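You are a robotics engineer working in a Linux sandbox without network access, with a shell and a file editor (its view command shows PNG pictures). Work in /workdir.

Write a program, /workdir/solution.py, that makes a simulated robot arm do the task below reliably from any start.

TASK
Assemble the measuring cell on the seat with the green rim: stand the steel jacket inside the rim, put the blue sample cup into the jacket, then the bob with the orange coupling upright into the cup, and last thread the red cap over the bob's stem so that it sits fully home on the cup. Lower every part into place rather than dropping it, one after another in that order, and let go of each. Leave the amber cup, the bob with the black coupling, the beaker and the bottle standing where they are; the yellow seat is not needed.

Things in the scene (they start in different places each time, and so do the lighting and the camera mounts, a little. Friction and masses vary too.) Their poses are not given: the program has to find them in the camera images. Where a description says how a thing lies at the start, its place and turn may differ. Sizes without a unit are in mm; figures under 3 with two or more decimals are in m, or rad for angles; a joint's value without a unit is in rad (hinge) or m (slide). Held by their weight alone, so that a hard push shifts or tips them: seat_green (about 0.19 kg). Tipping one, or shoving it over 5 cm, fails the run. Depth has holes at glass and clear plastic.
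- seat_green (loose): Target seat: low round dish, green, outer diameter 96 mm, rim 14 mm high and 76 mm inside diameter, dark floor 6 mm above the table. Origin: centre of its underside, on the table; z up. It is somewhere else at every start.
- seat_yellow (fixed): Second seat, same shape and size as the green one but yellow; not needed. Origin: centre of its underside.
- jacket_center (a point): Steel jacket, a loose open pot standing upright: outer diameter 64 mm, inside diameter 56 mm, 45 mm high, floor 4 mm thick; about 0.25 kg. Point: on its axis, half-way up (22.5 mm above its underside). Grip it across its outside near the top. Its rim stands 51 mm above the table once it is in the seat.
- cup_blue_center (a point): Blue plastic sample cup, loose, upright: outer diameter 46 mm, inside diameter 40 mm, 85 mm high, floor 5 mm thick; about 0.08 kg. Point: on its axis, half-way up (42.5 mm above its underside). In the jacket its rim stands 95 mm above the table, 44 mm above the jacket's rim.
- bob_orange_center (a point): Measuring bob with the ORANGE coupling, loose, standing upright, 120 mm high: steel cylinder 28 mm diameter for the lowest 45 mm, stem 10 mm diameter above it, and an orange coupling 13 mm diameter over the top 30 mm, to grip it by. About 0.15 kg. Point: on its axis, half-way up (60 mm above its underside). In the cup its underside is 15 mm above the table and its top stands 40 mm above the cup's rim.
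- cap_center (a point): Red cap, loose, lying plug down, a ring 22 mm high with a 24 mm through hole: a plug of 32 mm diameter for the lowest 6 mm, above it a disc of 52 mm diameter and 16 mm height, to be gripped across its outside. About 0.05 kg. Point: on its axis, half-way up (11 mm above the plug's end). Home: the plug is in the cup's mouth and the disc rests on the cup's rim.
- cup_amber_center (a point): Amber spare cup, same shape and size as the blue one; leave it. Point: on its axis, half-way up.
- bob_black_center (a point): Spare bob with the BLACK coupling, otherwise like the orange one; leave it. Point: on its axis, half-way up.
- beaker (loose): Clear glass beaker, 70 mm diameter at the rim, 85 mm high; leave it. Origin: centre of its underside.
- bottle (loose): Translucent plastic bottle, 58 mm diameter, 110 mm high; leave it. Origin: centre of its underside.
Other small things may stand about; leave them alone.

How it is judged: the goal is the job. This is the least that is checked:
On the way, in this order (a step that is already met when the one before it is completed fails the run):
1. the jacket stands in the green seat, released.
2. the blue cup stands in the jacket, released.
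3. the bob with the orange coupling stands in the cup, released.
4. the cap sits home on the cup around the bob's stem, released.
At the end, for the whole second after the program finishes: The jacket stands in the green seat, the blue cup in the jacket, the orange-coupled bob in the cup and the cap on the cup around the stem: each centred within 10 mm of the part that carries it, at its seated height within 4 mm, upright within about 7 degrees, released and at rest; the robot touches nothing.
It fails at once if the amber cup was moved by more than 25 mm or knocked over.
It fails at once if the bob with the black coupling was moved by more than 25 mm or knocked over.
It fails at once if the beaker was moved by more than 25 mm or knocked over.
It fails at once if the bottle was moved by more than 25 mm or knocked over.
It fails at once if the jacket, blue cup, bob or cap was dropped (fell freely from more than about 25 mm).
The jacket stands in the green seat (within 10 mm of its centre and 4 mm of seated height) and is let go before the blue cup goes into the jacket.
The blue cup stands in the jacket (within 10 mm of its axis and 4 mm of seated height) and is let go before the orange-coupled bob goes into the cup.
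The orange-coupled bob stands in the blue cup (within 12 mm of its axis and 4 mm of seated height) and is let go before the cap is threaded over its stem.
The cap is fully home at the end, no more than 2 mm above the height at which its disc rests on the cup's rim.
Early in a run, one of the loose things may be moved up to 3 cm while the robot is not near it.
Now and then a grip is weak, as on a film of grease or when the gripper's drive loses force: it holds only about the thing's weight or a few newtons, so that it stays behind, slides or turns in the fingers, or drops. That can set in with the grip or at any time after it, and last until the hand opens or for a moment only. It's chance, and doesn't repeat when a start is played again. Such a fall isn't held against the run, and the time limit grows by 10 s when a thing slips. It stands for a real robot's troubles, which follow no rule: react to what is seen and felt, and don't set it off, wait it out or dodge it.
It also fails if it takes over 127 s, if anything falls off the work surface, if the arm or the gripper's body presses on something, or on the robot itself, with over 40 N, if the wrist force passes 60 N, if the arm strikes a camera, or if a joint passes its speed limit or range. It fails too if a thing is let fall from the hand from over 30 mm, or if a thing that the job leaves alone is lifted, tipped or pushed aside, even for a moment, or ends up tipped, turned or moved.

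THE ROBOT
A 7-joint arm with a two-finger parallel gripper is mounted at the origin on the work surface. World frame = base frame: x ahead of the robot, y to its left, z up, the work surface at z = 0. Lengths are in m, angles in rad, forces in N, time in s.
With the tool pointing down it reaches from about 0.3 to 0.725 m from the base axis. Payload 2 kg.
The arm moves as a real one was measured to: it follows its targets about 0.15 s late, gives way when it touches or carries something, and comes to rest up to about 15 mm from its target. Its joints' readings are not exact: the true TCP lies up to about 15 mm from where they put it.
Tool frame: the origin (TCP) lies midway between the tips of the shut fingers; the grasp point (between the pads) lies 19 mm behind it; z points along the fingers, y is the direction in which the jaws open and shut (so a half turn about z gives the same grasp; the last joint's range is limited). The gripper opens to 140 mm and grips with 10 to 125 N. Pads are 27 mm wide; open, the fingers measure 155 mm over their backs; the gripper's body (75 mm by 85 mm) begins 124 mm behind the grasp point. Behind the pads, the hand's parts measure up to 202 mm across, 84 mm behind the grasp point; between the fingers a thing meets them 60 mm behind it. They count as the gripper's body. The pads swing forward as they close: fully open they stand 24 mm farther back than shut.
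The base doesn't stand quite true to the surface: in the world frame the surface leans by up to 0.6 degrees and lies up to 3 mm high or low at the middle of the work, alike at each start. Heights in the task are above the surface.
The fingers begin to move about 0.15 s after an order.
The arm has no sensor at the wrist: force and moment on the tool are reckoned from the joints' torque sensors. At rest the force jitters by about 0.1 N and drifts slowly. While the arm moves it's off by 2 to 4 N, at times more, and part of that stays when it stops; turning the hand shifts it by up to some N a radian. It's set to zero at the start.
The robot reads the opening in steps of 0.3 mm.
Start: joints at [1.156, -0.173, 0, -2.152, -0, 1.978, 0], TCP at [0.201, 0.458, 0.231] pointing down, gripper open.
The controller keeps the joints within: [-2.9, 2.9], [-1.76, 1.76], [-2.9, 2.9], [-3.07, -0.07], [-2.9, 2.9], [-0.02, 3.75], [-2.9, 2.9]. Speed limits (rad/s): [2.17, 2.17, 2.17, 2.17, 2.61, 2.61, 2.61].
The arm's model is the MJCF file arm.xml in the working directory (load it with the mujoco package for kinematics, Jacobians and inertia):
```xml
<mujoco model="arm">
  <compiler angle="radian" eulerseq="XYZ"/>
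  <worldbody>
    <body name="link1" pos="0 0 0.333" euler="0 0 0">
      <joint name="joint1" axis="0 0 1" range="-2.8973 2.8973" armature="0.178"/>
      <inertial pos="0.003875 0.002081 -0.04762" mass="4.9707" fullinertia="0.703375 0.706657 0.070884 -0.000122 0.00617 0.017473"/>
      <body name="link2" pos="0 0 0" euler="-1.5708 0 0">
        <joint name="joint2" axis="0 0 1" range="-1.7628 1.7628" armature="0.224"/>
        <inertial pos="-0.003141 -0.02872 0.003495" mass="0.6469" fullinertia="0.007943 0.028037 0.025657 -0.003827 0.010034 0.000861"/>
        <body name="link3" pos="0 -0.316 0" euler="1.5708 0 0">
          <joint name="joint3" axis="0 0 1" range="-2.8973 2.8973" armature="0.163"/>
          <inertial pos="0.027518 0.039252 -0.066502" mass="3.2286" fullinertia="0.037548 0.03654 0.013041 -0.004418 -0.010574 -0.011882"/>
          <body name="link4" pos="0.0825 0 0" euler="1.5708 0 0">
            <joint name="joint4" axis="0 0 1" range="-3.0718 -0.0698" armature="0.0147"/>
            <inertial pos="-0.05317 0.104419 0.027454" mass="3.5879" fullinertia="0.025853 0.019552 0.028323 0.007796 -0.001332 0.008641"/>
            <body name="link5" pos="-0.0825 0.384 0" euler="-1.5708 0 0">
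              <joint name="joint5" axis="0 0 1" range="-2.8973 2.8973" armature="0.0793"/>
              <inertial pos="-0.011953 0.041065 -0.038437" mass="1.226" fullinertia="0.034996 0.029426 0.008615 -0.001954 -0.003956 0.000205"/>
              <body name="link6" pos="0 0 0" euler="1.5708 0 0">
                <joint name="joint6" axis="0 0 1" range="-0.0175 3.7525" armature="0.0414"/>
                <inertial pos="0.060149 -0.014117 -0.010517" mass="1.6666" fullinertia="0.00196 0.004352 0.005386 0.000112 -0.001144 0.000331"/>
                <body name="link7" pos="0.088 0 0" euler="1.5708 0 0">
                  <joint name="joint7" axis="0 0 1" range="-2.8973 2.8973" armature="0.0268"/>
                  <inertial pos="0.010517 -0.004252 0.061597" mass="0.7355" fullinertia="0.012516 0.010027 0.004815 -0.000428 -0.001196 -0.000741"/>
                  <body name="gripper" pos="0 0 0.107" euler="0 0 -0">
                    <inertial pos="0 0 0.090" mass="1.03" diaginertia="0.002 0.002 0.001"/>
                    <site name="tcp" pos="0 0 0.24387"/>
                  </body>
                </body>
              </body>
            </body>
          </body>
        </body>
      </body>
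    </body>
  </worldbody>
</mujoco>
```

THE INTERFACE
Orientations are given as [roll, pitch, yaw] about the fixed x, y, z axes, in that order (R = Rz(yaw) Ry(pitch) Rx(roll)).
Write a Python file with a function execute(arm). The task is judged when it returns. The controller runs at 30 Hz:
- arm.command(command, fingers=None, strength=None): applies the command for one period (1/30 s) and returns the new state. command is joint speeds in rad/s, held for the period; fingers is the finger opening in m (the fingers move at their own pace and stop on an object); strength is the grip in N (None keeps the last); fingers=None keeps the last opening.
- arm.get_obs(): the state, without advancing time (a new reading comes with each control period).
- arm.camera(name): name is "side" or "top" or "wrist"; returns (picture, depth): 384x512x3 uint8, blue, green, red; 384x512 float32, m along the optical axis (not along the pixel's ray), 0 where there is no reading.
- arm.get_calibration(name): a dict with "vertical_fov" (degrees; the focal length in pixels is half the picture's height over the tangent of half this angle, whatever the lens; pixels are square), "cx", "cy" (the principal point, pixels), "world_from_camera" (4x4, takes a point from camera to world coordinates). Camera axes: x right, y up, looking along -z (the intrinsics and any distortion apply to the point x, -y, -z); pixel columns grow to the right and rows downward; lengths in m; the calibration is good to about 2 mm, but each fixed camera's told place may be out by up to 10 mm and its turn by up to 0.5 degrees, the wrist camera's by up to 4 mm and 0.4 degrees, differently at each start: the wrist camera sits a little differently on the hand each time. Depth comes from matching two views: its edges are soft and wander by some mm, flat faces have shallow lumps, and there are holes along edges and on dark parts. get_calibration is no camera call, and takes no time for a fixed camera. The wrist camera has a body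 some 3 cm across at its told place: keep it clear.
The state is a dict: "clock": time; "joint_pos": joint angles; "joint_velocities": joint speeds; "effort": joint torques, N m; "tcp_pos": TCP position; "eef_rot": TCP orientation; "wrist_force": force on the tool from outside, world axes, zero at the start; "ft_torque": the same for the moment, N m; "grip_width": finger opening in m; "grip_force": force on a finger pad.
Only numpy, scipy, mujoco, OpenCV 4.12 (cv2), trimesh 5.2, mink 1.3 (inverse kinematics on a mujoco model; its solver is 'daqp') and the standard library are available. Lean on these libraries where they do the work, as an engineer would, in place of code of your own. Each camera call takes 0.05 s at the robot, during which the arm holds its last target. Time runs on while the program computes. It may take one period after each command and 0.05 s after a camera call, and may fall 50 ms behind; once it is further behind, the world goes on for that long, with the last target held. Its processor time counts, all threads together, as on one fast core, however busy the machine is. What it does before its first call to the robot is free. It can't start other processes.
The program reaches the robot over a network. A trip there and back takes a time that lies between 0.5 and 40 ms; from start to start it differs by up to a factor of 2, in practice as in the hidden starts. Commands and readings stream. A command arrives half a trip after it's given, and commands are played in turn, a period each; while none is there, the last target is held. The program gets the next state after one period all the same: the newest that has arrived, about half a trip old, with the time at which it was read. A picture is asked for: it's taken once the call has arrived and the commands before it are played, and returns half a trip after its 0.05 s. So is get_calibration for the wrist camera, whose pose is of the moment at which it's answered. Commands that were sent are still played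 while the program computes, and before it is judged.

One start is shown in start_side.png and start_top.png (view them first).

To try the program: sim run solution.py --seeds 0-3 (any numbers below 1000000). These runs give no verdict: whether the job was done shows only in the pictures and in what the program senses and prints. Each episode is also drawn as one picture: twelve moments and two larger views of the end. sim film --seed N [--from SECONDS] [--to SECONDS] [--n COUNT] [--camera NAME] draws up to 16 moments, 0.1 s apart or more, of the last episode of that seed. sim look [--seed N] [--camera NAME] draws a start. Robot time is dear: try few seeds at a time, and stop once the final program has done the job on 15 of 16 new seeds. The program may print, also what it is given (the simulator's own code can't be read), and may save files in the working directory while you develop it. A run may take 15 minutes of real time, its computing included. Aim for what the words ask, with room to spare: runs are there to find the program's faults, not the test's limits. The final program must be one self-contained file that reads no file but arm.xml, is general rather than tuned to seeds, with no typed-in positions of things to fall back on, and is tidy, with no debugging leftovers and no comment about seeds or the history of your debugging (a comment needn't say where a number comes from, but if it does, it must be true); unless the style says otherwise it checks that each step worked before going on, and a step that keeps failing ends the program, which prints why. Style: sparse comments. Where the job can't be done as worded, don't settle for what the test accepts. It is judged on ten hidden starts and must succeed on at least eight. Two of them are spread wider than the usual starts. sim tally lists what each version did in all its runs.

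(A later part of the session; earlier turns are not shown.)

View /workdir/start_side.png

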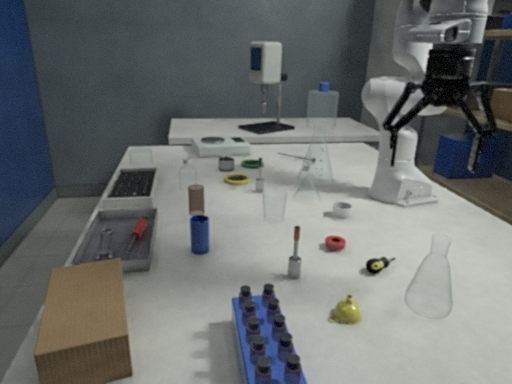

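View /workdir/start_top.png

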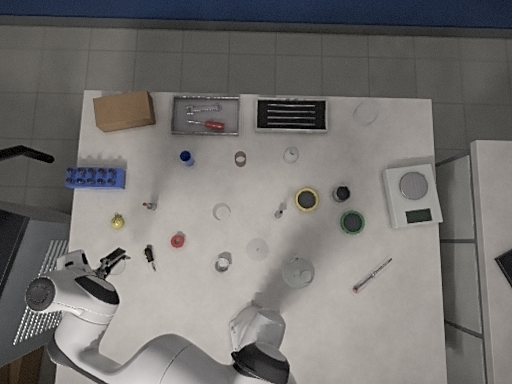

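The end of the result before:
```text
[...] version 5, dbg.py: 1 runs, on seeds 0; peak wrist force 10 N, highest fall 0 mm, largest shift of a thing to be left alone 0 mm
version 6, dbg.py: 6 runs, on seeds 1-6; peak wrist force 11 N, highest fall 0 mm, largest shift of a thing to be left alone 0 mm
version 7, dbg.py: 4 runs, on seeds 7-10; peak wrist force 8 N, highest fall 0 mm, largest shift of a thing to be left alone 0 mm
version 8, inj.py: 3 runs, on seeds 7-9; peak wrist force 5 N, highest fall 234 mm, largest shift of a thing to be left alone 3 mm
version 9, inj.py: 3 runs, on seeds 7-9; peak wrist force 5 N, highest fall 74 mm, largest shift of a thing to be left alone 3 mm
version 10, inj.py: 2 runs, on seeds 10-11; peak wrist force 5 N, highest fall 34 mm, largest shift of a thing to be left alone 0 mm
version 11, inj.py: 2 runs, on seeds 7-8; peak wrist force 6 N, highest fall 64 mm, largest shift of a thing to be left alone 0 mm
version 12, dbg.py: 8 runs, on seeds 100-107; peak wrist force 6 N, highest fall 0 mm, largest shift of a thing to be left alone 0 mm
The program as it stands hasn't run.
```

```bash
cd /workdir && sed -n 335,660p solution.py
```

```bash
cd /workdir && sed -n 660,990p solution.py
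```

```text
        index, points = self.voxels(self.full)
        seen, ranges = view.read(depth, points)
        self.full[tuple(index[seen > ranges + 0.004].T)] = False

    def drop_floaters(self):
        labels, count = ndimage.label(self.full)
        grounded = np.zeros(count + 1, bool)
        grounded[labels[..., :12]] = True
        self.full &= grounded[labels]

    def update(self, view, hand):
        """Takes in a wrist view, in which things may have moved. hand masks the hand and its load."""
        self.carve(view, 2)
        pixels = np.round(view.project(self.voxels(self.full)[1])[0] / 2).astype(int)
        size = np.array(view.depth.shape[::-1])
        known = np.zeros(size[::-1] // 2, np.uint8)
        known[tuple(pixels[((pixels >= 0) & (pixels < size // 2)).all(axis=1)].T[::-1])] = 1
        known = cv2.resize(cv2.dilate(known, np.ones((5, 5))), tuple(size), interpolation=cv2.INTER_NEAREST)
        holes = cv2.morphologyEx(np.uint8(~view.valid & ~hand & (known == 0)), cv2.MORPH_OPEN, np.ones((5, 5)))
        if holes.any():
            tops = ndimage.maximum_filter(self.heights(), 13) * self.zone
            index, points = self.voxels(tops[..., None] > self.LEVELS)
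            new = view.read(cv2.dilate(holes, np.ones((9, 9))), points)[0] > 0
            self.full[tuple(index[new].T)] = True
        steady = cv2.morphologyEx(view.depth, cv2.MORPH_GRADIENT, np.ones((3, 3))) < 0.02
        solid = view.points[view.valid & steady & ~hand & (view.height > 0.01)]
        index = np.round((solid - self.CORNER) / self.CELL).astype(int)
        self.full[tuple(index[((index >= 0) & (index < self.full.shape)).all(axis=1)].T)] = True
        self.drop_floaters()

    def column(self, centre, radius, bottom, top):
        inside = np.linalg.norm(self.xy - centre[:2], axis=2) < radius
        return inside[..., None] & (self.LEVELS > bottom) & (self.LEVELS < top)

    def add(self, part, base):
        for _, radius, _, top in part.rings:
            self.full |= self.column(base, radius + 0.002, 0, base[2] + top + 0.003)

    def remove(self, centre, radius, above):
        self.full &= ~self.column(centre, radius, above, np.inf)

    def around(self, centre, inner, outer):
        heights, distance = self.heights(), np.linalg.norm(self.xy - centre[:2], axis=2)
        chosen = (heights > 0) & (distance > inner) & (distance < outer)
        return np.c_[self.xy[chosen], heights[chosen]]

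    def clearances(self, tcp, opening, yaws, own_radius):
        """Sideways room for the hand, pointing down at tcp, for each yaw."""
        cells = self.around(tcp, own_radius + 0.011, 0.16) - tcp
        x = np.outer(np.cos(yaws), cells[:, 0]) + np.outer(np.sin(yaws), cells[:, 1])
        y = np.abs(np.outer(np.sin(yaws), cells[:, 0]) - np.outer(np.cos(yaws), cells[:, 1]))
        room = np.full(len(yaws), 0.1)
        for x0, x1, y0, y1, behind in hand_boxes(opening):
            gaps = np.sqrt(np.maximum(np.maximum(x0 - x, x - x1), 0) ** 2
                           + np.maximum(np.maximum(y0 - y, y - y1), 0) ** 2
                           + np.maximum(behind - cells[:, 2], 0) ** 2)
            room = np.minimum(room, gaps.min(axis=1, initial=1))
        return room

    def ceiling(self, shape):
        """The TCP height that clears the obstacles, by cell. shape has rows of radius and drop below the TCP."""
        heights = np.float32(self.heights())
        sizes = [2 * int(radius / self.CELL[0] + 0.5) + 1 for radius, _ in shape]
        return np.max([cv2.dilate(heights, cv2.getStructuringElement(cv2.MORPH_ELLIPSE, (size, size))) + drop
                       for size, (_, drop) in zip(sizes, shape)], axis=0)

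    def route(self, start, goal, cost):
        """The cheapest way across the table, for a cost per length given by cell."""
        xy, cost = self.xy[::2, ::2], ndimage.maximum_filter(cost, 2)[::2, ::2]
        cost = cost + 1000 * np.maximum(np.abs(np.linalg.norm(xy, axis=2) - 0.535) - 0.16, 0)
        nodes = np.arange(cost.size).reshape(cost.shape)
        xy, cost = xy.reshape(-1, 2), cost.ravel()
        steps = ((1, 0), (0, 1), (1, 1), (1, -1), (1, 2), (2, 1), (1, -2), (2, -1))
        a = np.tile(nodes[2:-2, 2:-2].ravel(), len(steps))
        b = np.concatenate([np.roll(nodes, step, axis=(0, 1))[2:-2, 2:-2].ravel() for step in steps])
        graph = sparse.csr_matrix(((cost[a] + cost[b]) * np.linalg.norm(xy[a] - xy[b], axis=1), (a, b)), (cost.size,) * 2)
        node, last = (np.linalg.norm(xy - p[:2], axis=1).argmin() for p in (start, goal))
        towards = sparse.csgraph.dijkstra(graph, False, last, return_predecessors=True)[1]
        way = []
        while node != last:
            node = towards[node]
            way.append(xy[node])
        return smooth(np.array([start[:2], *way[1:-2], goal[:2]]), 0.022)

    def at(self, grid, xy):
        cells = (xy - self.CORNER[:2]) / self.CELL[:2]
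        return ndimage.map_coordinates(grid, np.moveaxis(cells, -1, 0), order=0, mode="nearest")


@dataclass(eq=False)
class Part:
    name: str
    rings: np.ndarray       # rows of inner radius, outer radius, bottom, top
    hue: tuple | None       # OpenCV hue range; None for steel
    band: tuple             # heights by which the part is recognised
    seated: float = 0.0     # height of its underside in the finished cell
    grip_at: float = 0.0    # height of the fingertips above its underside when gripped
    mass: float = 0.0
    strength: float = 0.0
    speed: float = 0.0      # top speed at which it is carried

    def __post_init__(self):
        self.rings = np.array(self.rings) / 1000
        self.top = self.rings[:, 3].max()
        self.radius = self.rings[:, 1].max()
        self.bore, self.grip_radius = self.rings[-1, :2]

    def contains(self, points):
        rho, z = np.hypot(points[..., 0], points[..., 1]), points[..., 2]
        inner, outer, bottom, top = self.rings.T.reshape(4, -1, *[1] * z.ndim)
        return ((rho >= inner) & (rho < outer) & (z > bottom) & (z < top)).any(axis=0)

    def distance(self, points, eye):
        """Distance to the nearest face that is turned towards eye, in the part's frame."""
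        x, y, z = points[..., 0], points[..., 1], points[..., 2]
        rho = np.hypot(x, y)
        near_side = x * eye[0] + y * eye[1] > rho ** 2
        best = np.inf
        for inner, outer, bottom, top in self.rings:
            wall = rho - (np.where(near_side, outer, inner) if inner else outer)
            wall = wall ** 2 + (z - np.clip(z, bottom, top)) ** 2
            best = np.minimum(best, np.minimum(wall, (z - (top if eye[2] > top else bottom)) ** 2 + (rho - np.clip(rho, inner, outer)) ** 2))
        return np.sqrt(best)

    def outline(self, eye):
        """The edges seen from eye, in the part's frame: points, tangents, and which are contours, not creases."""
        points, tangents = [], []
        circles = {(r, z) for inner, outer, bottom, top in self.rings
                   for r, z in ((outer, top), (outer, bottom), (inner, top if eye[2] > top else bottom)) if r}
        for r, z in sorted(circles):
            a = np.linspace(0, 2 * np.pi, max(24, int(r * 2500)), endpoint=False)
            points.append(np.c_[r * np.cos(a), r * np.sin(a), np.full(len(a), z)])
            tangents.append(np.c_[-np.sin(a), np.cos(a), np.zeros(len(a))])
        aside = np.hypot(*eye[:2])
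        for _, r, bottom, top in self.rings:
            if aside > 1.3 * r:
                z = np.linspace(bottom, top, int((top - bottom) * aside / np.linalg.norm(eye) / 0.002) + 2)[1:-1]
                for a in bearing(eye) + np.array([-1, 1]) * np.arccos(r / aside):
                    points.append(np.c_[np.tile([r * np.cos(a), r * np.sin(a)], (len(z), 1)), z])
                    tangents.append(np.tile(UP, (len(z), 1)))
        points, tangents = np.vstack(points), np.vstack(tangents)
        rays = eye - points
        rays /= np.linalg.norm(rays, axis=1, keepdims=True)
        path = points[:, None] + rays[:, None] * np.r_[0.0015:0.012:0.0015, 0.013:self.top + 0.01:0.003][:, None]
        seen, contour = ~self.contains(path).any(axis=1), ~self.contains(points - 0.0015 * rays)
        return points[seen], tangents[seen], contour[seen]


SEAT = Part("green seat", [(0, 38, 0, 6), (38, 48, 0, 14)], (45, 90), (0.008, 0.022))
# The jacket's floor shows in depth at 8 mm, though the cup rests at 4 mm.
JACKET = Part("jacket", [(0, 28, 0, 8), (28, 32, 0, 45)], None, (0.022, 0.054),
              seated=0.006, grip_at=0.016, mass=0.25, strength=50, speed=0.25)
CUP = Part("blue cup", [(0, 20, 0, 5), (20, 23, 0, 85)], (100, 128), (0.045, 0.095),
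           seated=0.010, grip_at=0.052, mass=0.08, strength=35, speed=0.16)
BOB = Part("bob", [(0, 14, 0, 45), (0, 5, 45, 90), (0, 6.5, 90, 120)], (5, 19), (0.085, 0.13),
           seated=0.015, grip_at=0.089, mass=0.15, strength=45, speed=0.16)
CAP = Part("cap", [(12, 16, 0, 6), (12, 26, 6, 22)], (170, 5), (0.012, 0.03),
           seated=0.089, grip_at=0.008, mass=0.05, strength=35, speed=0.22)
STACK = [SEAT, JACKET, CUP, BOB, CAP]
CARRIER = {JACKET: SEAT, CUP: JACKET, BOB: CUP, CAP: CUP}


@dataclass
class Fit:
    base: np.ndarray
    axis: np.ndarray
    edges: float = 0.0      # share of the expected edges that were found
    seen: float = 0.0       # share of the edges that nothing hides
    surface: float = 0.0    # share of the edges that depth confirms
    match: float = 0.0      # share of the depth points near the part that lie on it
    score: float = 0.0

    def at(self, height):
        return self.base + height * self.axis

    @property
    def good(self):
        return self.edges > 0.5 and self.seen > 0.2 and self.surface > 0.45

    @property
    def sure(self):
        return self.good and self.edges > 0.65 and self.surface > 0.85 and self.match > 0.5

    @property
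    def quality(self):
        return self.good * self.edges * self.surface * self.match


def colour_mask(hsv, part):
    hue, saturation, value = cv2.split(hsv)
    if part.hue is None:
        return (saturation < 70) | (value < 0.3 * TABLE_GREY)
    low, high = part.hue
    inside = (hue >= low) & (hue <= high) if low < high else (hue >= low) | (hue <= high)
    return inside & (saturation > 32) & (value > 20)


def sample(image, pixels, mode=cv2.INTER_LINEAR):
    pixels = pixels.astype(np.float32)
    out = cv2.remap(image, pixels if pixels.ndim == 3 else pixels[None], None, mode)
    return out if pixels.ndim == 3 else out[0]


def spot(view, part, lift=0.0, near=None, reach=0.06):
    """The best match for the upright part in one picture: (score, position of its underside)."""
    cell, size = 0.003, 101 if near is not None else 361
    corner = (near if near is not None else view.eye)[:2] - cell * (size // 2)
    low, high = part.band[0] + lift, part.band[1] + lift

    def raster(mask):
        cells = np.round((view.points[mask & view.valid][:, :2] - corner) / cell).astype(int)
        grid = np.zeros((size, size), np.float32)
        grid[tuple(cells[((cells >= 0) & (cells < size)).all(axis=1)].T)] = 1
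        return grid

    def share(grid, inner, outer):
        n = int(outer / cell) + 1
        rho = np.hypot(*np.mgrid[-n:n + 1, -n:n + 1]) * cell
        kernel = ((rho >= inner) & (rho <= outer)).astype(np.float32)
        return cv2.filter2D(grid, -1, kernel / kernel.sum(), borderType=cv2.BORDER_CONSTANT)

    own = raster(colour_mask(view.hsv, part) & (view.height > low) & (view.height < high))
    score = share(own, part.bore - 0.0015, part.grip_radius + 0.001)
    score -= 2 * share(own, part.grip_radius + 0.006, part.grip_radius + 0.016)
    if part.bore:
        score -= share(own, 0, part.bore - 0.006)
    if part is JACKET:
        dark = raster((view.hsv[..., 2] < 0.7 * TABLE_GREY) & (view.height < high))
        score *= np.clip(3 * share(dark, 0, part.bore), 0, 1)
    if near is not None:
        score[np.hypot(*np.indices(score.shape) - size // 2) * cell > reach] = 0
    best = np.unravel_index(score.argmax(), score.shape)
    return score[best], np.r_[corner + cell * np.array(best), lift]


def fit_part(view, part, base, axis, slack):
    """Fits the part to colour edges and depth.

    slack holds the expected error of the guess: sideways, along the axis, and in tilt.
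    """
    guess, guess_axis, frame = base, axis, turn_between(UP, axis)
    middle, distance = view.project(base + axis * part.top / 2)
    half = int((np.hypot(part.top / 2, part.radius) + 0.02) * view.focal / max(distance, 0.1))
    u, v = np.clip(middle.astype(int) - half, 0, None)
    box = np.s_[v:max(int(middle[1]) + half, 0), u:max(int(middle[0]) + half, 0)]
    if min(view.depth[box].shape) < 10:
        return Fit(base, axis)
    colours = cv2.cvtColor(view.picture[box], cv2.COLOR_BGR2Lab).astype(np.float32)
    colours = cv2.GaussianBlur(colours * np.float32([1, 1.5, 1.5]), (0, 0), 0.6)
    depth = np.where(view.valid[box], view.depth[box], np.float32(9))
    depth[view.hand[box]] = 0
    nearest = cv2.erode(depth, np.ones((3, 3)))
    own = np.ones(depth.shape, np.float32) if part in (JACKET, BOB) else np.float32(colour_mask(view.hsv[box], part))
    cloud = view.points[box][(depth > 0) & (depth < 9) & (own > 0)].astype(float)
    own = cv2.blur(cv2.dilate(own, np.ones((3, 3))), (3, 3))
    cloud = cloud[(part.distance((cloud - base) @ frame, (view.eye - base) @ frame) < 0.01) & (cloud[:, 2] > 0.003)]
    cloud = cloud[::len(cloud) // 700 + 1]
    stiffness = 1 / np.array(slack)[[0, 0, 1, 2, 2]] ** 2
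    offsets = np.arange(-8, 8.1, 0.5)

    def motion(points):
        """How each point moves with the five pose parameters."""
        turns = [np.cross(frame[:, k], points - base) for k in (0, 1)]
        return np.stack([np.broadcast_to(frame[:, k], points.shape) for k in range(3)] + turns, axis=-1)

    for stage, blur in enumerate((1.3, 1.0, 0.7, 0.7)):
        eye = (view.eye - base) @ frame
        if stage < 2:
            model, tangents, contour = part.outline(eye)
        points = base + model @ frame.T
        pixels, ranges = view.project(points)
        along = view.project(points + 1e-4 * tangents @ frame.T)[0] - pixels
        across = along[:, ::-1] * [1, -1] / (np.linalg.norm(along, axis=1, keepdims=True) + 1e-9)
        clear = sample(nearest, pixels - [u, v], cv2.INTER_NEAREST) > ranges - 0.015
        if clear.sum() < 12:
            return Fit(base, axis)
        points, pixels, across = points[clear], pixels[clear], across[clear]
        lines = (pixels - [u, v])[:, None] + across[:, None] * offsets[:, None]
        contrast = np.linalg.norm(np.gradient(sample(colours, lines), 0.5, axis=1), axis=2) * sample(own, lines)
        strength = contrast ** 2 / (contrast ** 2 + 8.0 ** 2) * contrast / (contrast + 25)
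        strength[~contour[clear]] *= 0.3
        moves = motion(points)
        slope = np.stack([np.sum((view.project(points + 1e-4 * moves[..., k])[0] - pixels) * across, axis=1)
                          for k in range(5)], axis=1) / 1e-4
        change, local = np.zeros(5), (cloud - base) @ frame
        if stage == 0:
            span = np.linspace(-1, 1, 19) * min(2.5 * slack[0], 0.008)
            shifts = np.stack(np.meshgrid(span, span), axis=-1).reshape(-1, 2)
            index = np.clip(np.round((slope[:, :2] @ shifts.T + 8) * 2).astype(int), 0, len(offsets) - 1)
            score = np.take_along_axis(strength, index, axis=1).mean(axis=0)
            if len(local):
                gaps = part.distance(local[::3, None] - np.c_[shifts, 0 * shifts[:, 0]], eye)
                score += 0.7 * np.exp(-0.5 * (gaps / 0.001) ** 2).mean(axis=0)
            change[:2] = shifts[score.argmax()]
        shifted = local - change[:3]
        gap = part.distance(shifted, eye)
        outward = (part.distance(shifted[:, None] + 1e-6 * np.eye(3), eye) - gap[:, None]) / 1e-6
        gap, outward = gap + outward @ change[:3], outward @ frame.T
        push = np.einsum("ni,nik->nk", outward, motion(cloud))
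        drift = np.r_[(base - guess) @ frame, np.cross(guess_axis, frame[:, 2]) @ frame[:, :2]]
        for _ in range(4):
            pull = strength ** 2 * np.exp(-0.5 * ((offsets - (slope @ change)[:, None]) / blur) ** 2)
            total = pull.sum(axis=1) + 1e-9
            edge_weight = total / (total + 0.1) * 0.5
            depth_weight = 60 / max(len(cloud), 200) / (0.0007 ** 2 + (gap - push @ change) ** 2)
            change = np.linalg.solve(
                (slope.T * edge_weight) @ slope + (push.T * depth_weight) @ push + np.diag(stiffness),
                slope.T @ (edge_weight * (pull @ offsets) / total) + push.T @ (depth_weight * gap) - stiffness * drift)
        base = base + frame @ change[:3]
        frame = Rotation.from_rotvec(frame[:, :2] @ change[3:]).as_matrix() @ frame

    found = contrast[:, np.abs(offsets) <= 1].max(axis=1)[contour[clear]] > 5
    pixels, ranges = view.project(points)
    solid = sample(cv2.erode(depth, np.ones((7, 7))), pixels - [u, v], cv2.INTER_NEAREST) < ranges + 0.015
    return Fit(base, frame[:, 2], found.sum() / max(len(found), 1), clear.mean(), solid.mean(),
               np.sum(gap < 0.0015) / max(len(gap), 30))


def find_anyhow(view, part, last=None):
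    """The part in whatever pose it has come to rest, if the view shows it."""
    guesses = [(last.base, last.axis)] if last else []
    if part is JACKET:
        for lift in (0, 0.008, 0.016):
            score, base = spot(view, part, lift, last.base if last else None)
            if score > 0.25:
                guesses.append((base, UP))
```

```text
                guesses.append((base, UP))
    else:
        radius = np.hypot(view.points[..., 0], view.points[..., 1])
        mask = colour_mask(view.hsv, part) & (view.hsv[..., 1] > 55) & view.valid & ~view.hand
        mask &= (view.height > 0.005) & (view.height < 0.2) & (radius < 0.8)
        if last:
            mask &= np.linalg.norm(view.points - np.float32(last.at(part.top / 2)), axis=2) < 0.11
        labels, count = ndimage.label(mask)
        sizes = np.bincount(labels.ravel())
        for label in 1 + np.argsort(-sizes[1:])[:4]:
            blob = view.points[labels == label]
            if len(blob) > 15 and np.ptp(np.percentile(blob[:, :2], [5, 95], axis=0), axis=0).max() < 0.11:
                guesses += poses_for(view, part, blob)
    fits = [fit_part(view, part, base, axis, (0.003, 0.01, 0.2)) for base, axis in guesses]
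    fits = [fit_part(view, part, fit.base, fit.axis, (0.003, 0.01, 0.2))
            for fit in sorted(fits, key=lambda fit: -fit.quality)[:3]]
    fit = max((fit for fit in fits if fit.sure), key=lambda fit: fit.quality, default=None)
    if fit and part is CUP and abs(fit.axis[2]) < 0.5 and is_reversed(view, fit, last):
        fit.base, fit.axis = fit.at(CUP.top), -fit.axis
    return fit


def is_reversed(view, fit, last):
    """Whether the fit of a lying cup has its mouth and its floor mixed up."""
    depth = cv2.medianBlur(view.depth, 5)
    for end, outward, mouth in ((fit.base, -fit.axis, False), (fit.at(CUP.top), fit.axis, True)):
        (seen,), (expected,) = view.read(depth, end[None])
        if unit(view.eye - end) @ outward > 0.15 and seen > expected - 0.01:
            return (seen > expected + 0.015) != mouth
    return bool(last) and fit.axis @ last.axis < 0


def poses_for(view, part, blob):
    """The poses of the part that best explain a patch of its colour."""
    centre, top = np.median(blob, axis=0), np.percentile(blob[:, 2], 95)
    near = view.valid & (view.height > 0.004) & (np.linalg.norm(view.points - centre, axis=2) < part.top)
    cloud = view.points[near & ~view.hand] if part is BOB else blob
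    cloud = cloud[::len(cloud) // 200 + 1]
    painted = 0.105 if part is BOB else part.top / 2
    poses = []
    for lean, count in ((0, 1), (0.3, 6), (0.6, 8), (np.pi / 2, 24), (np.pi, part is CAP)):
        for heading in np.arange(count) * 2 * np.pi / count:
            axis = np.array([np.sin(lean) * np.cos(heading), np.sin(lean) * np.sin(heading), np.cos(lean)])
            base = centre - painted * axis
            base[2] = top - max(part.top * axis[2], 0) - part.grip_radius * np.sin(lean)
            frame = turn_between(UP, axis)
            shifts = np.array(list(product(np.linspace(-0.008, 0.008, 5), np.linspace(-0.008, 0.008, 5), [0])))
            gaps = part.distance((cloud[:, None] - base - shifts) @ frame, (view.eye - base) @ frame)
            scores = np.exp(-0.5 * (gaps / 0.003) ** 2).mean(axis=0)
            poses.append((scores.max(), base + shifts[scores.argmax()], axis))
    return [pose[1:] for pose in sorted(poses, key=lambda pose: -pose[0])[:5]]


STANDING = (0.003, 0.0001, 0.001)
LOOSE = (0.002, 0.006, 0.06)
ATTEMPTS = 6
SWEEPS = ((0.61, 4), (0.45, 4), (0.67, 6))  # radius, stops


def stack_top(part):
    """Height of the cell before this part goes on."""
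    return max(item.seated + item.top for item in STACK[:STACK.index(part)])


class Assembler:
    """Works in the table's frame; each look measures how the arm's readings differ from it there."""

    def __init__(self, arm):
        self.arm, self.motion, self.obstacles = arm, Motion(arm), Obstacles()
        self.where = {}
        self.held = self.grip = self.cell_yaw = None
        self.corrections = []
        self.offset, self.tilt = np.zeros(3), np.eye(3)
        self.calibrate()

    def calibrate(self):
        picture, depth = self.arm.camera("wrist")
        calibration = dict(self.arm.get_calibration("wrist"))
        tool = np.eye(4)
        tool[:3, 3], tool[:3, :3] = self.motion.tool()
        calibration["world_from_camera"] = np.linalg.inv(tool) @ calibration["world_from_camera"]
        view = View(picture, depth, calibration, level=False)
        self.mount_rot, self.told_eye = view.rot, view.eye
        self.mount_eye = view.eye - fingertip_offset(view)

    # Seeing

    def look(self, settle=True):
        if settle:
            self.motion.settle()
        picture, depth = self.arm.camera("wrist")
        calibration = self.arm.get_calibration("wrist")
        self.view = view = View(picture, depth, calibration)
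        self.tool_rot = view.rot @ self.mount_rot.T
        self.tool_pos = view.eye - self.tool_rot @ self.mount_eye
        read_pos = np.array(calibration["world_from_camera"])[:3, 3] - view.tilt.T @ self.tool_rot @ self.told_eye
        self.offset, self.tilt = self.tool_pos - read_pos, view.tilt
        self.corrections.append((self.tool_pos, self.offset, self.tilt))
        local = cv2.transform(view.points, np.c_[self.tool_rot.T, -self.tool_rot.T @ self.tool_pos])
        x, y, z = np.abs(local[..., 0]), np.abs(local[..., 1]), local[..., 2]
        half = self.motion.obs["grip_width"] / 2
        fingers = (z < 0) & (x < 0.022) & (y > half - 0.001) & (y < half + 0.012)
        view.hand = view.valid & (fingers | (z < -0.05) & (x < 0.045) & (y < 0.11))

    def look_from_outside(self):
        for name, margin in (("top", 4), ("side", 5)):
            self.obstacles.carve(View(*self.arm.camera(name), self.arm.get_calibration(name)), margin)
        self.obstacles.drop_floaters()

    def look_around(self):
        """Looks with an empty hand, and brings the obstacles up to date."""
        self.look()
        self.obstacles.update(self.view, cv2.dilate(np.uint8(self.view.hand), np.ones((15, 15))) > 0)

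    def find(self, part, lift=0.0, near=None, reach=0.06):
        """The part standing upright at this height, if the latest view shows it."""
        score, base = spot(self.view, part, lift, near, reach)
        if score < (0.45 if part is JACKET else 0.3):
            return None
        fit = fit_part(self.view, part, base, UP, STANDING)
        fit.score = score
        return fit if fit.good and (lift or fit.match > 0.5) else None

    def sweep(self, radius, stops):
        """Looks over the work area, yielding after each look."""
        angles = np.linspace(0.7, -0.7, stops)
        for angle in angles if bearing(self.motion.pos) > 0 else angles[::-1]:
            self.withdraw(0.2)
            pos = np.array([radius * np.cos(angle), radius * np.sin(angle), 0.3])
            self.follow(arc((self.motion.pos, self.motion.rot), (pos, hand_down(angle))), 0.7)
            self.look_around()
            yield

    def survey(self):
        best = {}
        for sweep in SWEEPS:
            for _ in self.sweep(*sweep):
                for part in STACK:
                    fit = self.find(part)
                    if fit and 0.28 < np.hypot(*fit.base[:2]) < 0.78 and fit.score > best.get(part, 0):
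                        best[part], self.where[part] = fit.score, fit
            if len(best) == len(STACK) and sweep != SWEEPS[0]:
                return
        raise Abort("cannot find the " + " or the ".join(part.name for part in STACK if part not in best))

    def search(self, part):
        """Finds a part that has got away, first where the hand is."""
        self.withdraw(0.24)
        self.motion.fingers = FULL_OPENING
        self.motion.wait(0.6)
        self.look_around()
        for _ in chain([None], *(self.sweep(*sweep) for sweep in SWEEPS)):
            fit = (self.find(part, part.seated, self.where[CARRIER[part]].base, 0.012) or self.find(part)
                   or find_anyhow(self.view, part))
            if fit:
                self.where[part] = fit
                return
        raise Abort(f"cannot find the {part.name} again")

    # Moving

    def pose(self):
        return self.motion.pos + self.offset, self.tilt @ self.motion.rot

    def guard(self, force, force_limit):
        if np.linalg.norm(self.motion.obs["wrist_force"] - force) > force_limit:
            self.follow(line((self.motion.pos, self.motion.rot), self.motion.tool()), 0.3, np.inf)
            raise Failure("the hand ran into something")

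    def gripping(self):
        return self.held and abs(self.motion.obs["grip_width"] - 2 * self.held.grip_radius) < 0.007

    def follow(self, path, speed, force_limit=22, wary=False):
        """Follows a path in the arm's own frame. If wary, brakes when the pad force changes, as it does in a slip."""
        motion = self.motion
        progress = motion.schedule(path, speed, 0.8 if self.held else 1.3)
        if progress is None:
            raise Failure("the hand cannot reach there")
        force, squeeze = motion.obs["wrist_force"].copy(), motion.obs["grip_force"]
        periods, period, pace = np.arange(len(progress)), -1.0, 1.0
        while period < periods[-1] and pace > 0:
            period += pace
            motion.step(*path(np.interp(period, periods, progress)))
            self.guard(force, force_limit)
            if pace < 1 or wary and self.held and abs(motion.obs["grip_force"] - squeeze) > 3:
                pace -= 0.125
        if pace < 1:
            raise Failure(f"the grip on the {self.held.name} gave way")

    def move(self, pos, rot=None, speed=0.25, **options):
        rot = self.motion.rot if rot is None else self.tilt.T @ rot
        self.follow(line((self.motion.pos, self.motion.rot), (pos - self.offset, rot)), speed, **options)

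    def withdraw(self, height, wary=False):
        pos = self.pose()[0]
        if pos[2] < height - 0.002:
            self.move(np.r_[pos[:2], height], speed=0.3, wary=wary)

    def route(self, goal):
        """Points that take the TCP to above goal. A held part goes low and around things, in case it slips."""
        obstacles, start, part = self.obstacles, self.pose()[0], self.held
        half = max(self.motion.obs["grip_width"], self.motion.fingers or 0) / 2
        shape = np.array([(half + 0.028, 0), (max(half + 0.053, 0.08), -0.05), (0.135, -0.19)])
        floor, slope, weight = min(start[2], goal[2]), 0.35, 4
        if part:
            shape = np.vstack([shape, (part.radius + 0.02, self.grip[0][2])])
            floor, slope, weight = max(part.top + 0.006, self.grip[0][2] + 0.03), 1.6, 60
        need = np.clip(obstacles.ceiling(shape) + 0.018, floor, 0.31)
        wide = np.clip(obstacles.ceiling(shape + [0.018, 0]) + 0.018, floor, 0.31)
        cost = 1 + weight * (0.75 * need + 0.25 * wide - floor)
        if part:
            cost += 2 * (obstacles.ceiling([(part.radius + 0.025, 0)]) > 0)
        way = obstacles.route(start, goal, cost)
        run, need = run_length(way), obstacles.at(need, way)
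        need[[0, -1]] = np.maximum(need[[0, -1]], [start[2], goal[2]])
        heights = np.max(need - slope * np.maximum(np.abs(run - run[:, None]) - 0.018, 0), axis=1)
        return smooth(np.c_[way, heights], 0.012)

    def travel(self, pos, rot, wary=True):
        """Goes to above pos, no lower than pos and clear of everything on the way."""
        _, offset, tilt = min(reversed(self.corrections), key=lambda c: np.linalg.norm((c[0] - pos)[:2]) // 0.04)
        points = self.route(pos)
        self.withdraw(points[0, 2], wary)
        points -= np.linspace(points[0] - self.motion.pos, offset, len(points))
        speed = self.held.speed if self.held else 0.55
        self.follow(through(points, self.motion.rot, tilt.T @ rot), speed, wary=wary)
        self.offset, self.tilt = offset, tilt

    def has_room(self, poses, points, ceiling):
        spots = np.vstack([pos + points @ rot.T for pos, rot in poses])
        return np.all(spots[:, 2] > self.obstacles.at(ceiling, spots[:, :2]))

    def swing(self, pos, rot, points, ceiling):
        """Like travel, for a hand that leans far over, and down to pos. Returns whether there was a way."""
        start, start_rot = self.pose()
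        self.motion.trial.update(self.motion.refs[-1])
        if not self.motion.reaches(pos, rot, 12):
            return False
        for height in (0.13, 0.17, 0.21, 0.25):
            ends = [np.r_[p[:2], max(height, p[2])] for p in (start, pos)]
            path = arc((ends[0], start_rot), (ends[1], rot))
            if (self.has_room([path(s) for s in np.linspace(0, 1, 30)], points, ceiling)
                    and self.motion.schedule(path, 1, 1) is not None):
                self.withdraw(height)
                self.follow(arc((self.motion.pos, self.motion.rot), (ends[1] - self.offset, self.tilt.T @ rot)), 0.35)
                self.move(pos)
                return True
        return False

    def best_yaw(self, tcp, opening, own_radius, liked):
        """The hand's yaw nearest to liked that leaves it room, and how much room it leaves."""
        turns = wrap(liked - bearing(tcp)) + np.linspace(-3.5, 3.5, 81)
        yaws = bearing(tcp) + turns[np.abs(turns) < 1.8]
        room = self.obstacles.clearances(tcp, opening, yaws, own_radius)
        best = np.argmax(np.minimum(room, 0.026) - 0.003 * np.abs(wrap(yaws - liked)))
        return yaws[best], room[best]

    def set_fingers(self, opening):
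        motion = self.motion
        motion.fingers = opening
        motion.wait(0.27)
        for _ in range(30):
            width = motion.obs["grip_width"]
            motion.wait(2 * DT)
            if abs(motion.obs["grip_width"] - width) < 0.0004:
                break

    def lower(self, pos, rot):
        """Lowers to pos and a little beyond, stopping on contact."""
        motion = self.motion
        pos, rot, start = pos - self.offset, self.tilt.T @ rot, motion.pos
        length, force = start[2] - pos[2], motion.obs["wrist_force"].copy()
        done = speed = 0.0
        motion.compliant = True
        try:
            while done < length + 0.007 and motion.lag[2] > -0.0042:
                speed = min(speed + 0.2 * DT, 0.07, np.sqrt(0.016 ** 2 + 0.25 * max(length - 0.004 - done, 0)))
                done += speed * DT
                motion.step(start + ease(done / 0.006) * (pos - start) * [1, 1, 0] - UP * done, rot)
                self.guard(force, 22)
                if not self.gripping():
                    raise Failure(f"the {self.held.name} slipped from the fingers")
            motion.wait(0.1)
            self.move(np.r_[motion.pos[:2], motion.obs["tcp_pos"][2] - 0.0015] + self.offset)
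        finally:
            motion.compliant = False

    # Handling

    def held_pose(self):
        base, axis = self.grip
        return self.tool_pos + self.tool_rot @ base, self.tool_rot @ axis

    def hand_pose_for(self, base, yaw):
        """The tool pose that holds the part upright with its underside at base."""
        rot = hand_down(yaw)
        rot = turn_between(rot @ self.grip[1], UP) @ rot
        return base - rot @ self.grip[0], rot

    def measure_grip(self):
        """Refits the held part in the latest view. Returns how far it has moved in the fingers."""
        part, (base, axis) = self.held, self.held_pose()
        if not self.gripping():
            raise Failure(f"the {part.name} slipped from the fingers")
        fit = fit_part(self.view, part, base, axis, LOOSE)
        if not fit.sure or np.linalg.norm(fit.base - base) > 0.003:
            fits = [fit]
            for slid, turned in product((-0.006, 0.006, 0.018, 0.03), (0, -0.2, 0.2)):
                turn = Rotation.from_rotvec(turned * self.tool_rot[:, 1])
                guess = self.tool_pos + turn.apply(base - slid * axis - self.tool_pos)
                fits.append(fit_part(self.view, part, guess, turn.apply(axis), LOOSE))
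            fit = max(fits, key=lambda f: f.quality)
            fit = fit_part(self.view, part, fit.base, fit.axis, LOOSE)
        if not fit.good:
            raise Failure(f"the {part.name} is not where it was gripped")
        self.grip = (fit.base - self.tool_pos) @ self.tool_rot, fit.axis @ self.tool_rot
        return np.linalg.norm(fit.base - base)

    def take_hold(self, part, fit, strength):
        """Shuts the fingers on the part, lifts it a little and checks that it has come along."""
        self.motion.settle()
        self.motion.strength = strength
        for opening in 2 * part.grip_radius + np.arange(0.006, -0.008, -0.002):
            self.motion.fingers = opening
            self.motion.step()
        self.set_fingers(0.0)
        if abs(self.motion.obs["grip_width"] - 2 * part.grip_radius) > 0.005:
            raise Failure(f"the fingers did not close on the {part.name}")
        if self.grip_is_weak():
            raise Failure(f"the grip on the {part.name} is weak")
        pos, rot = self.pose()
```

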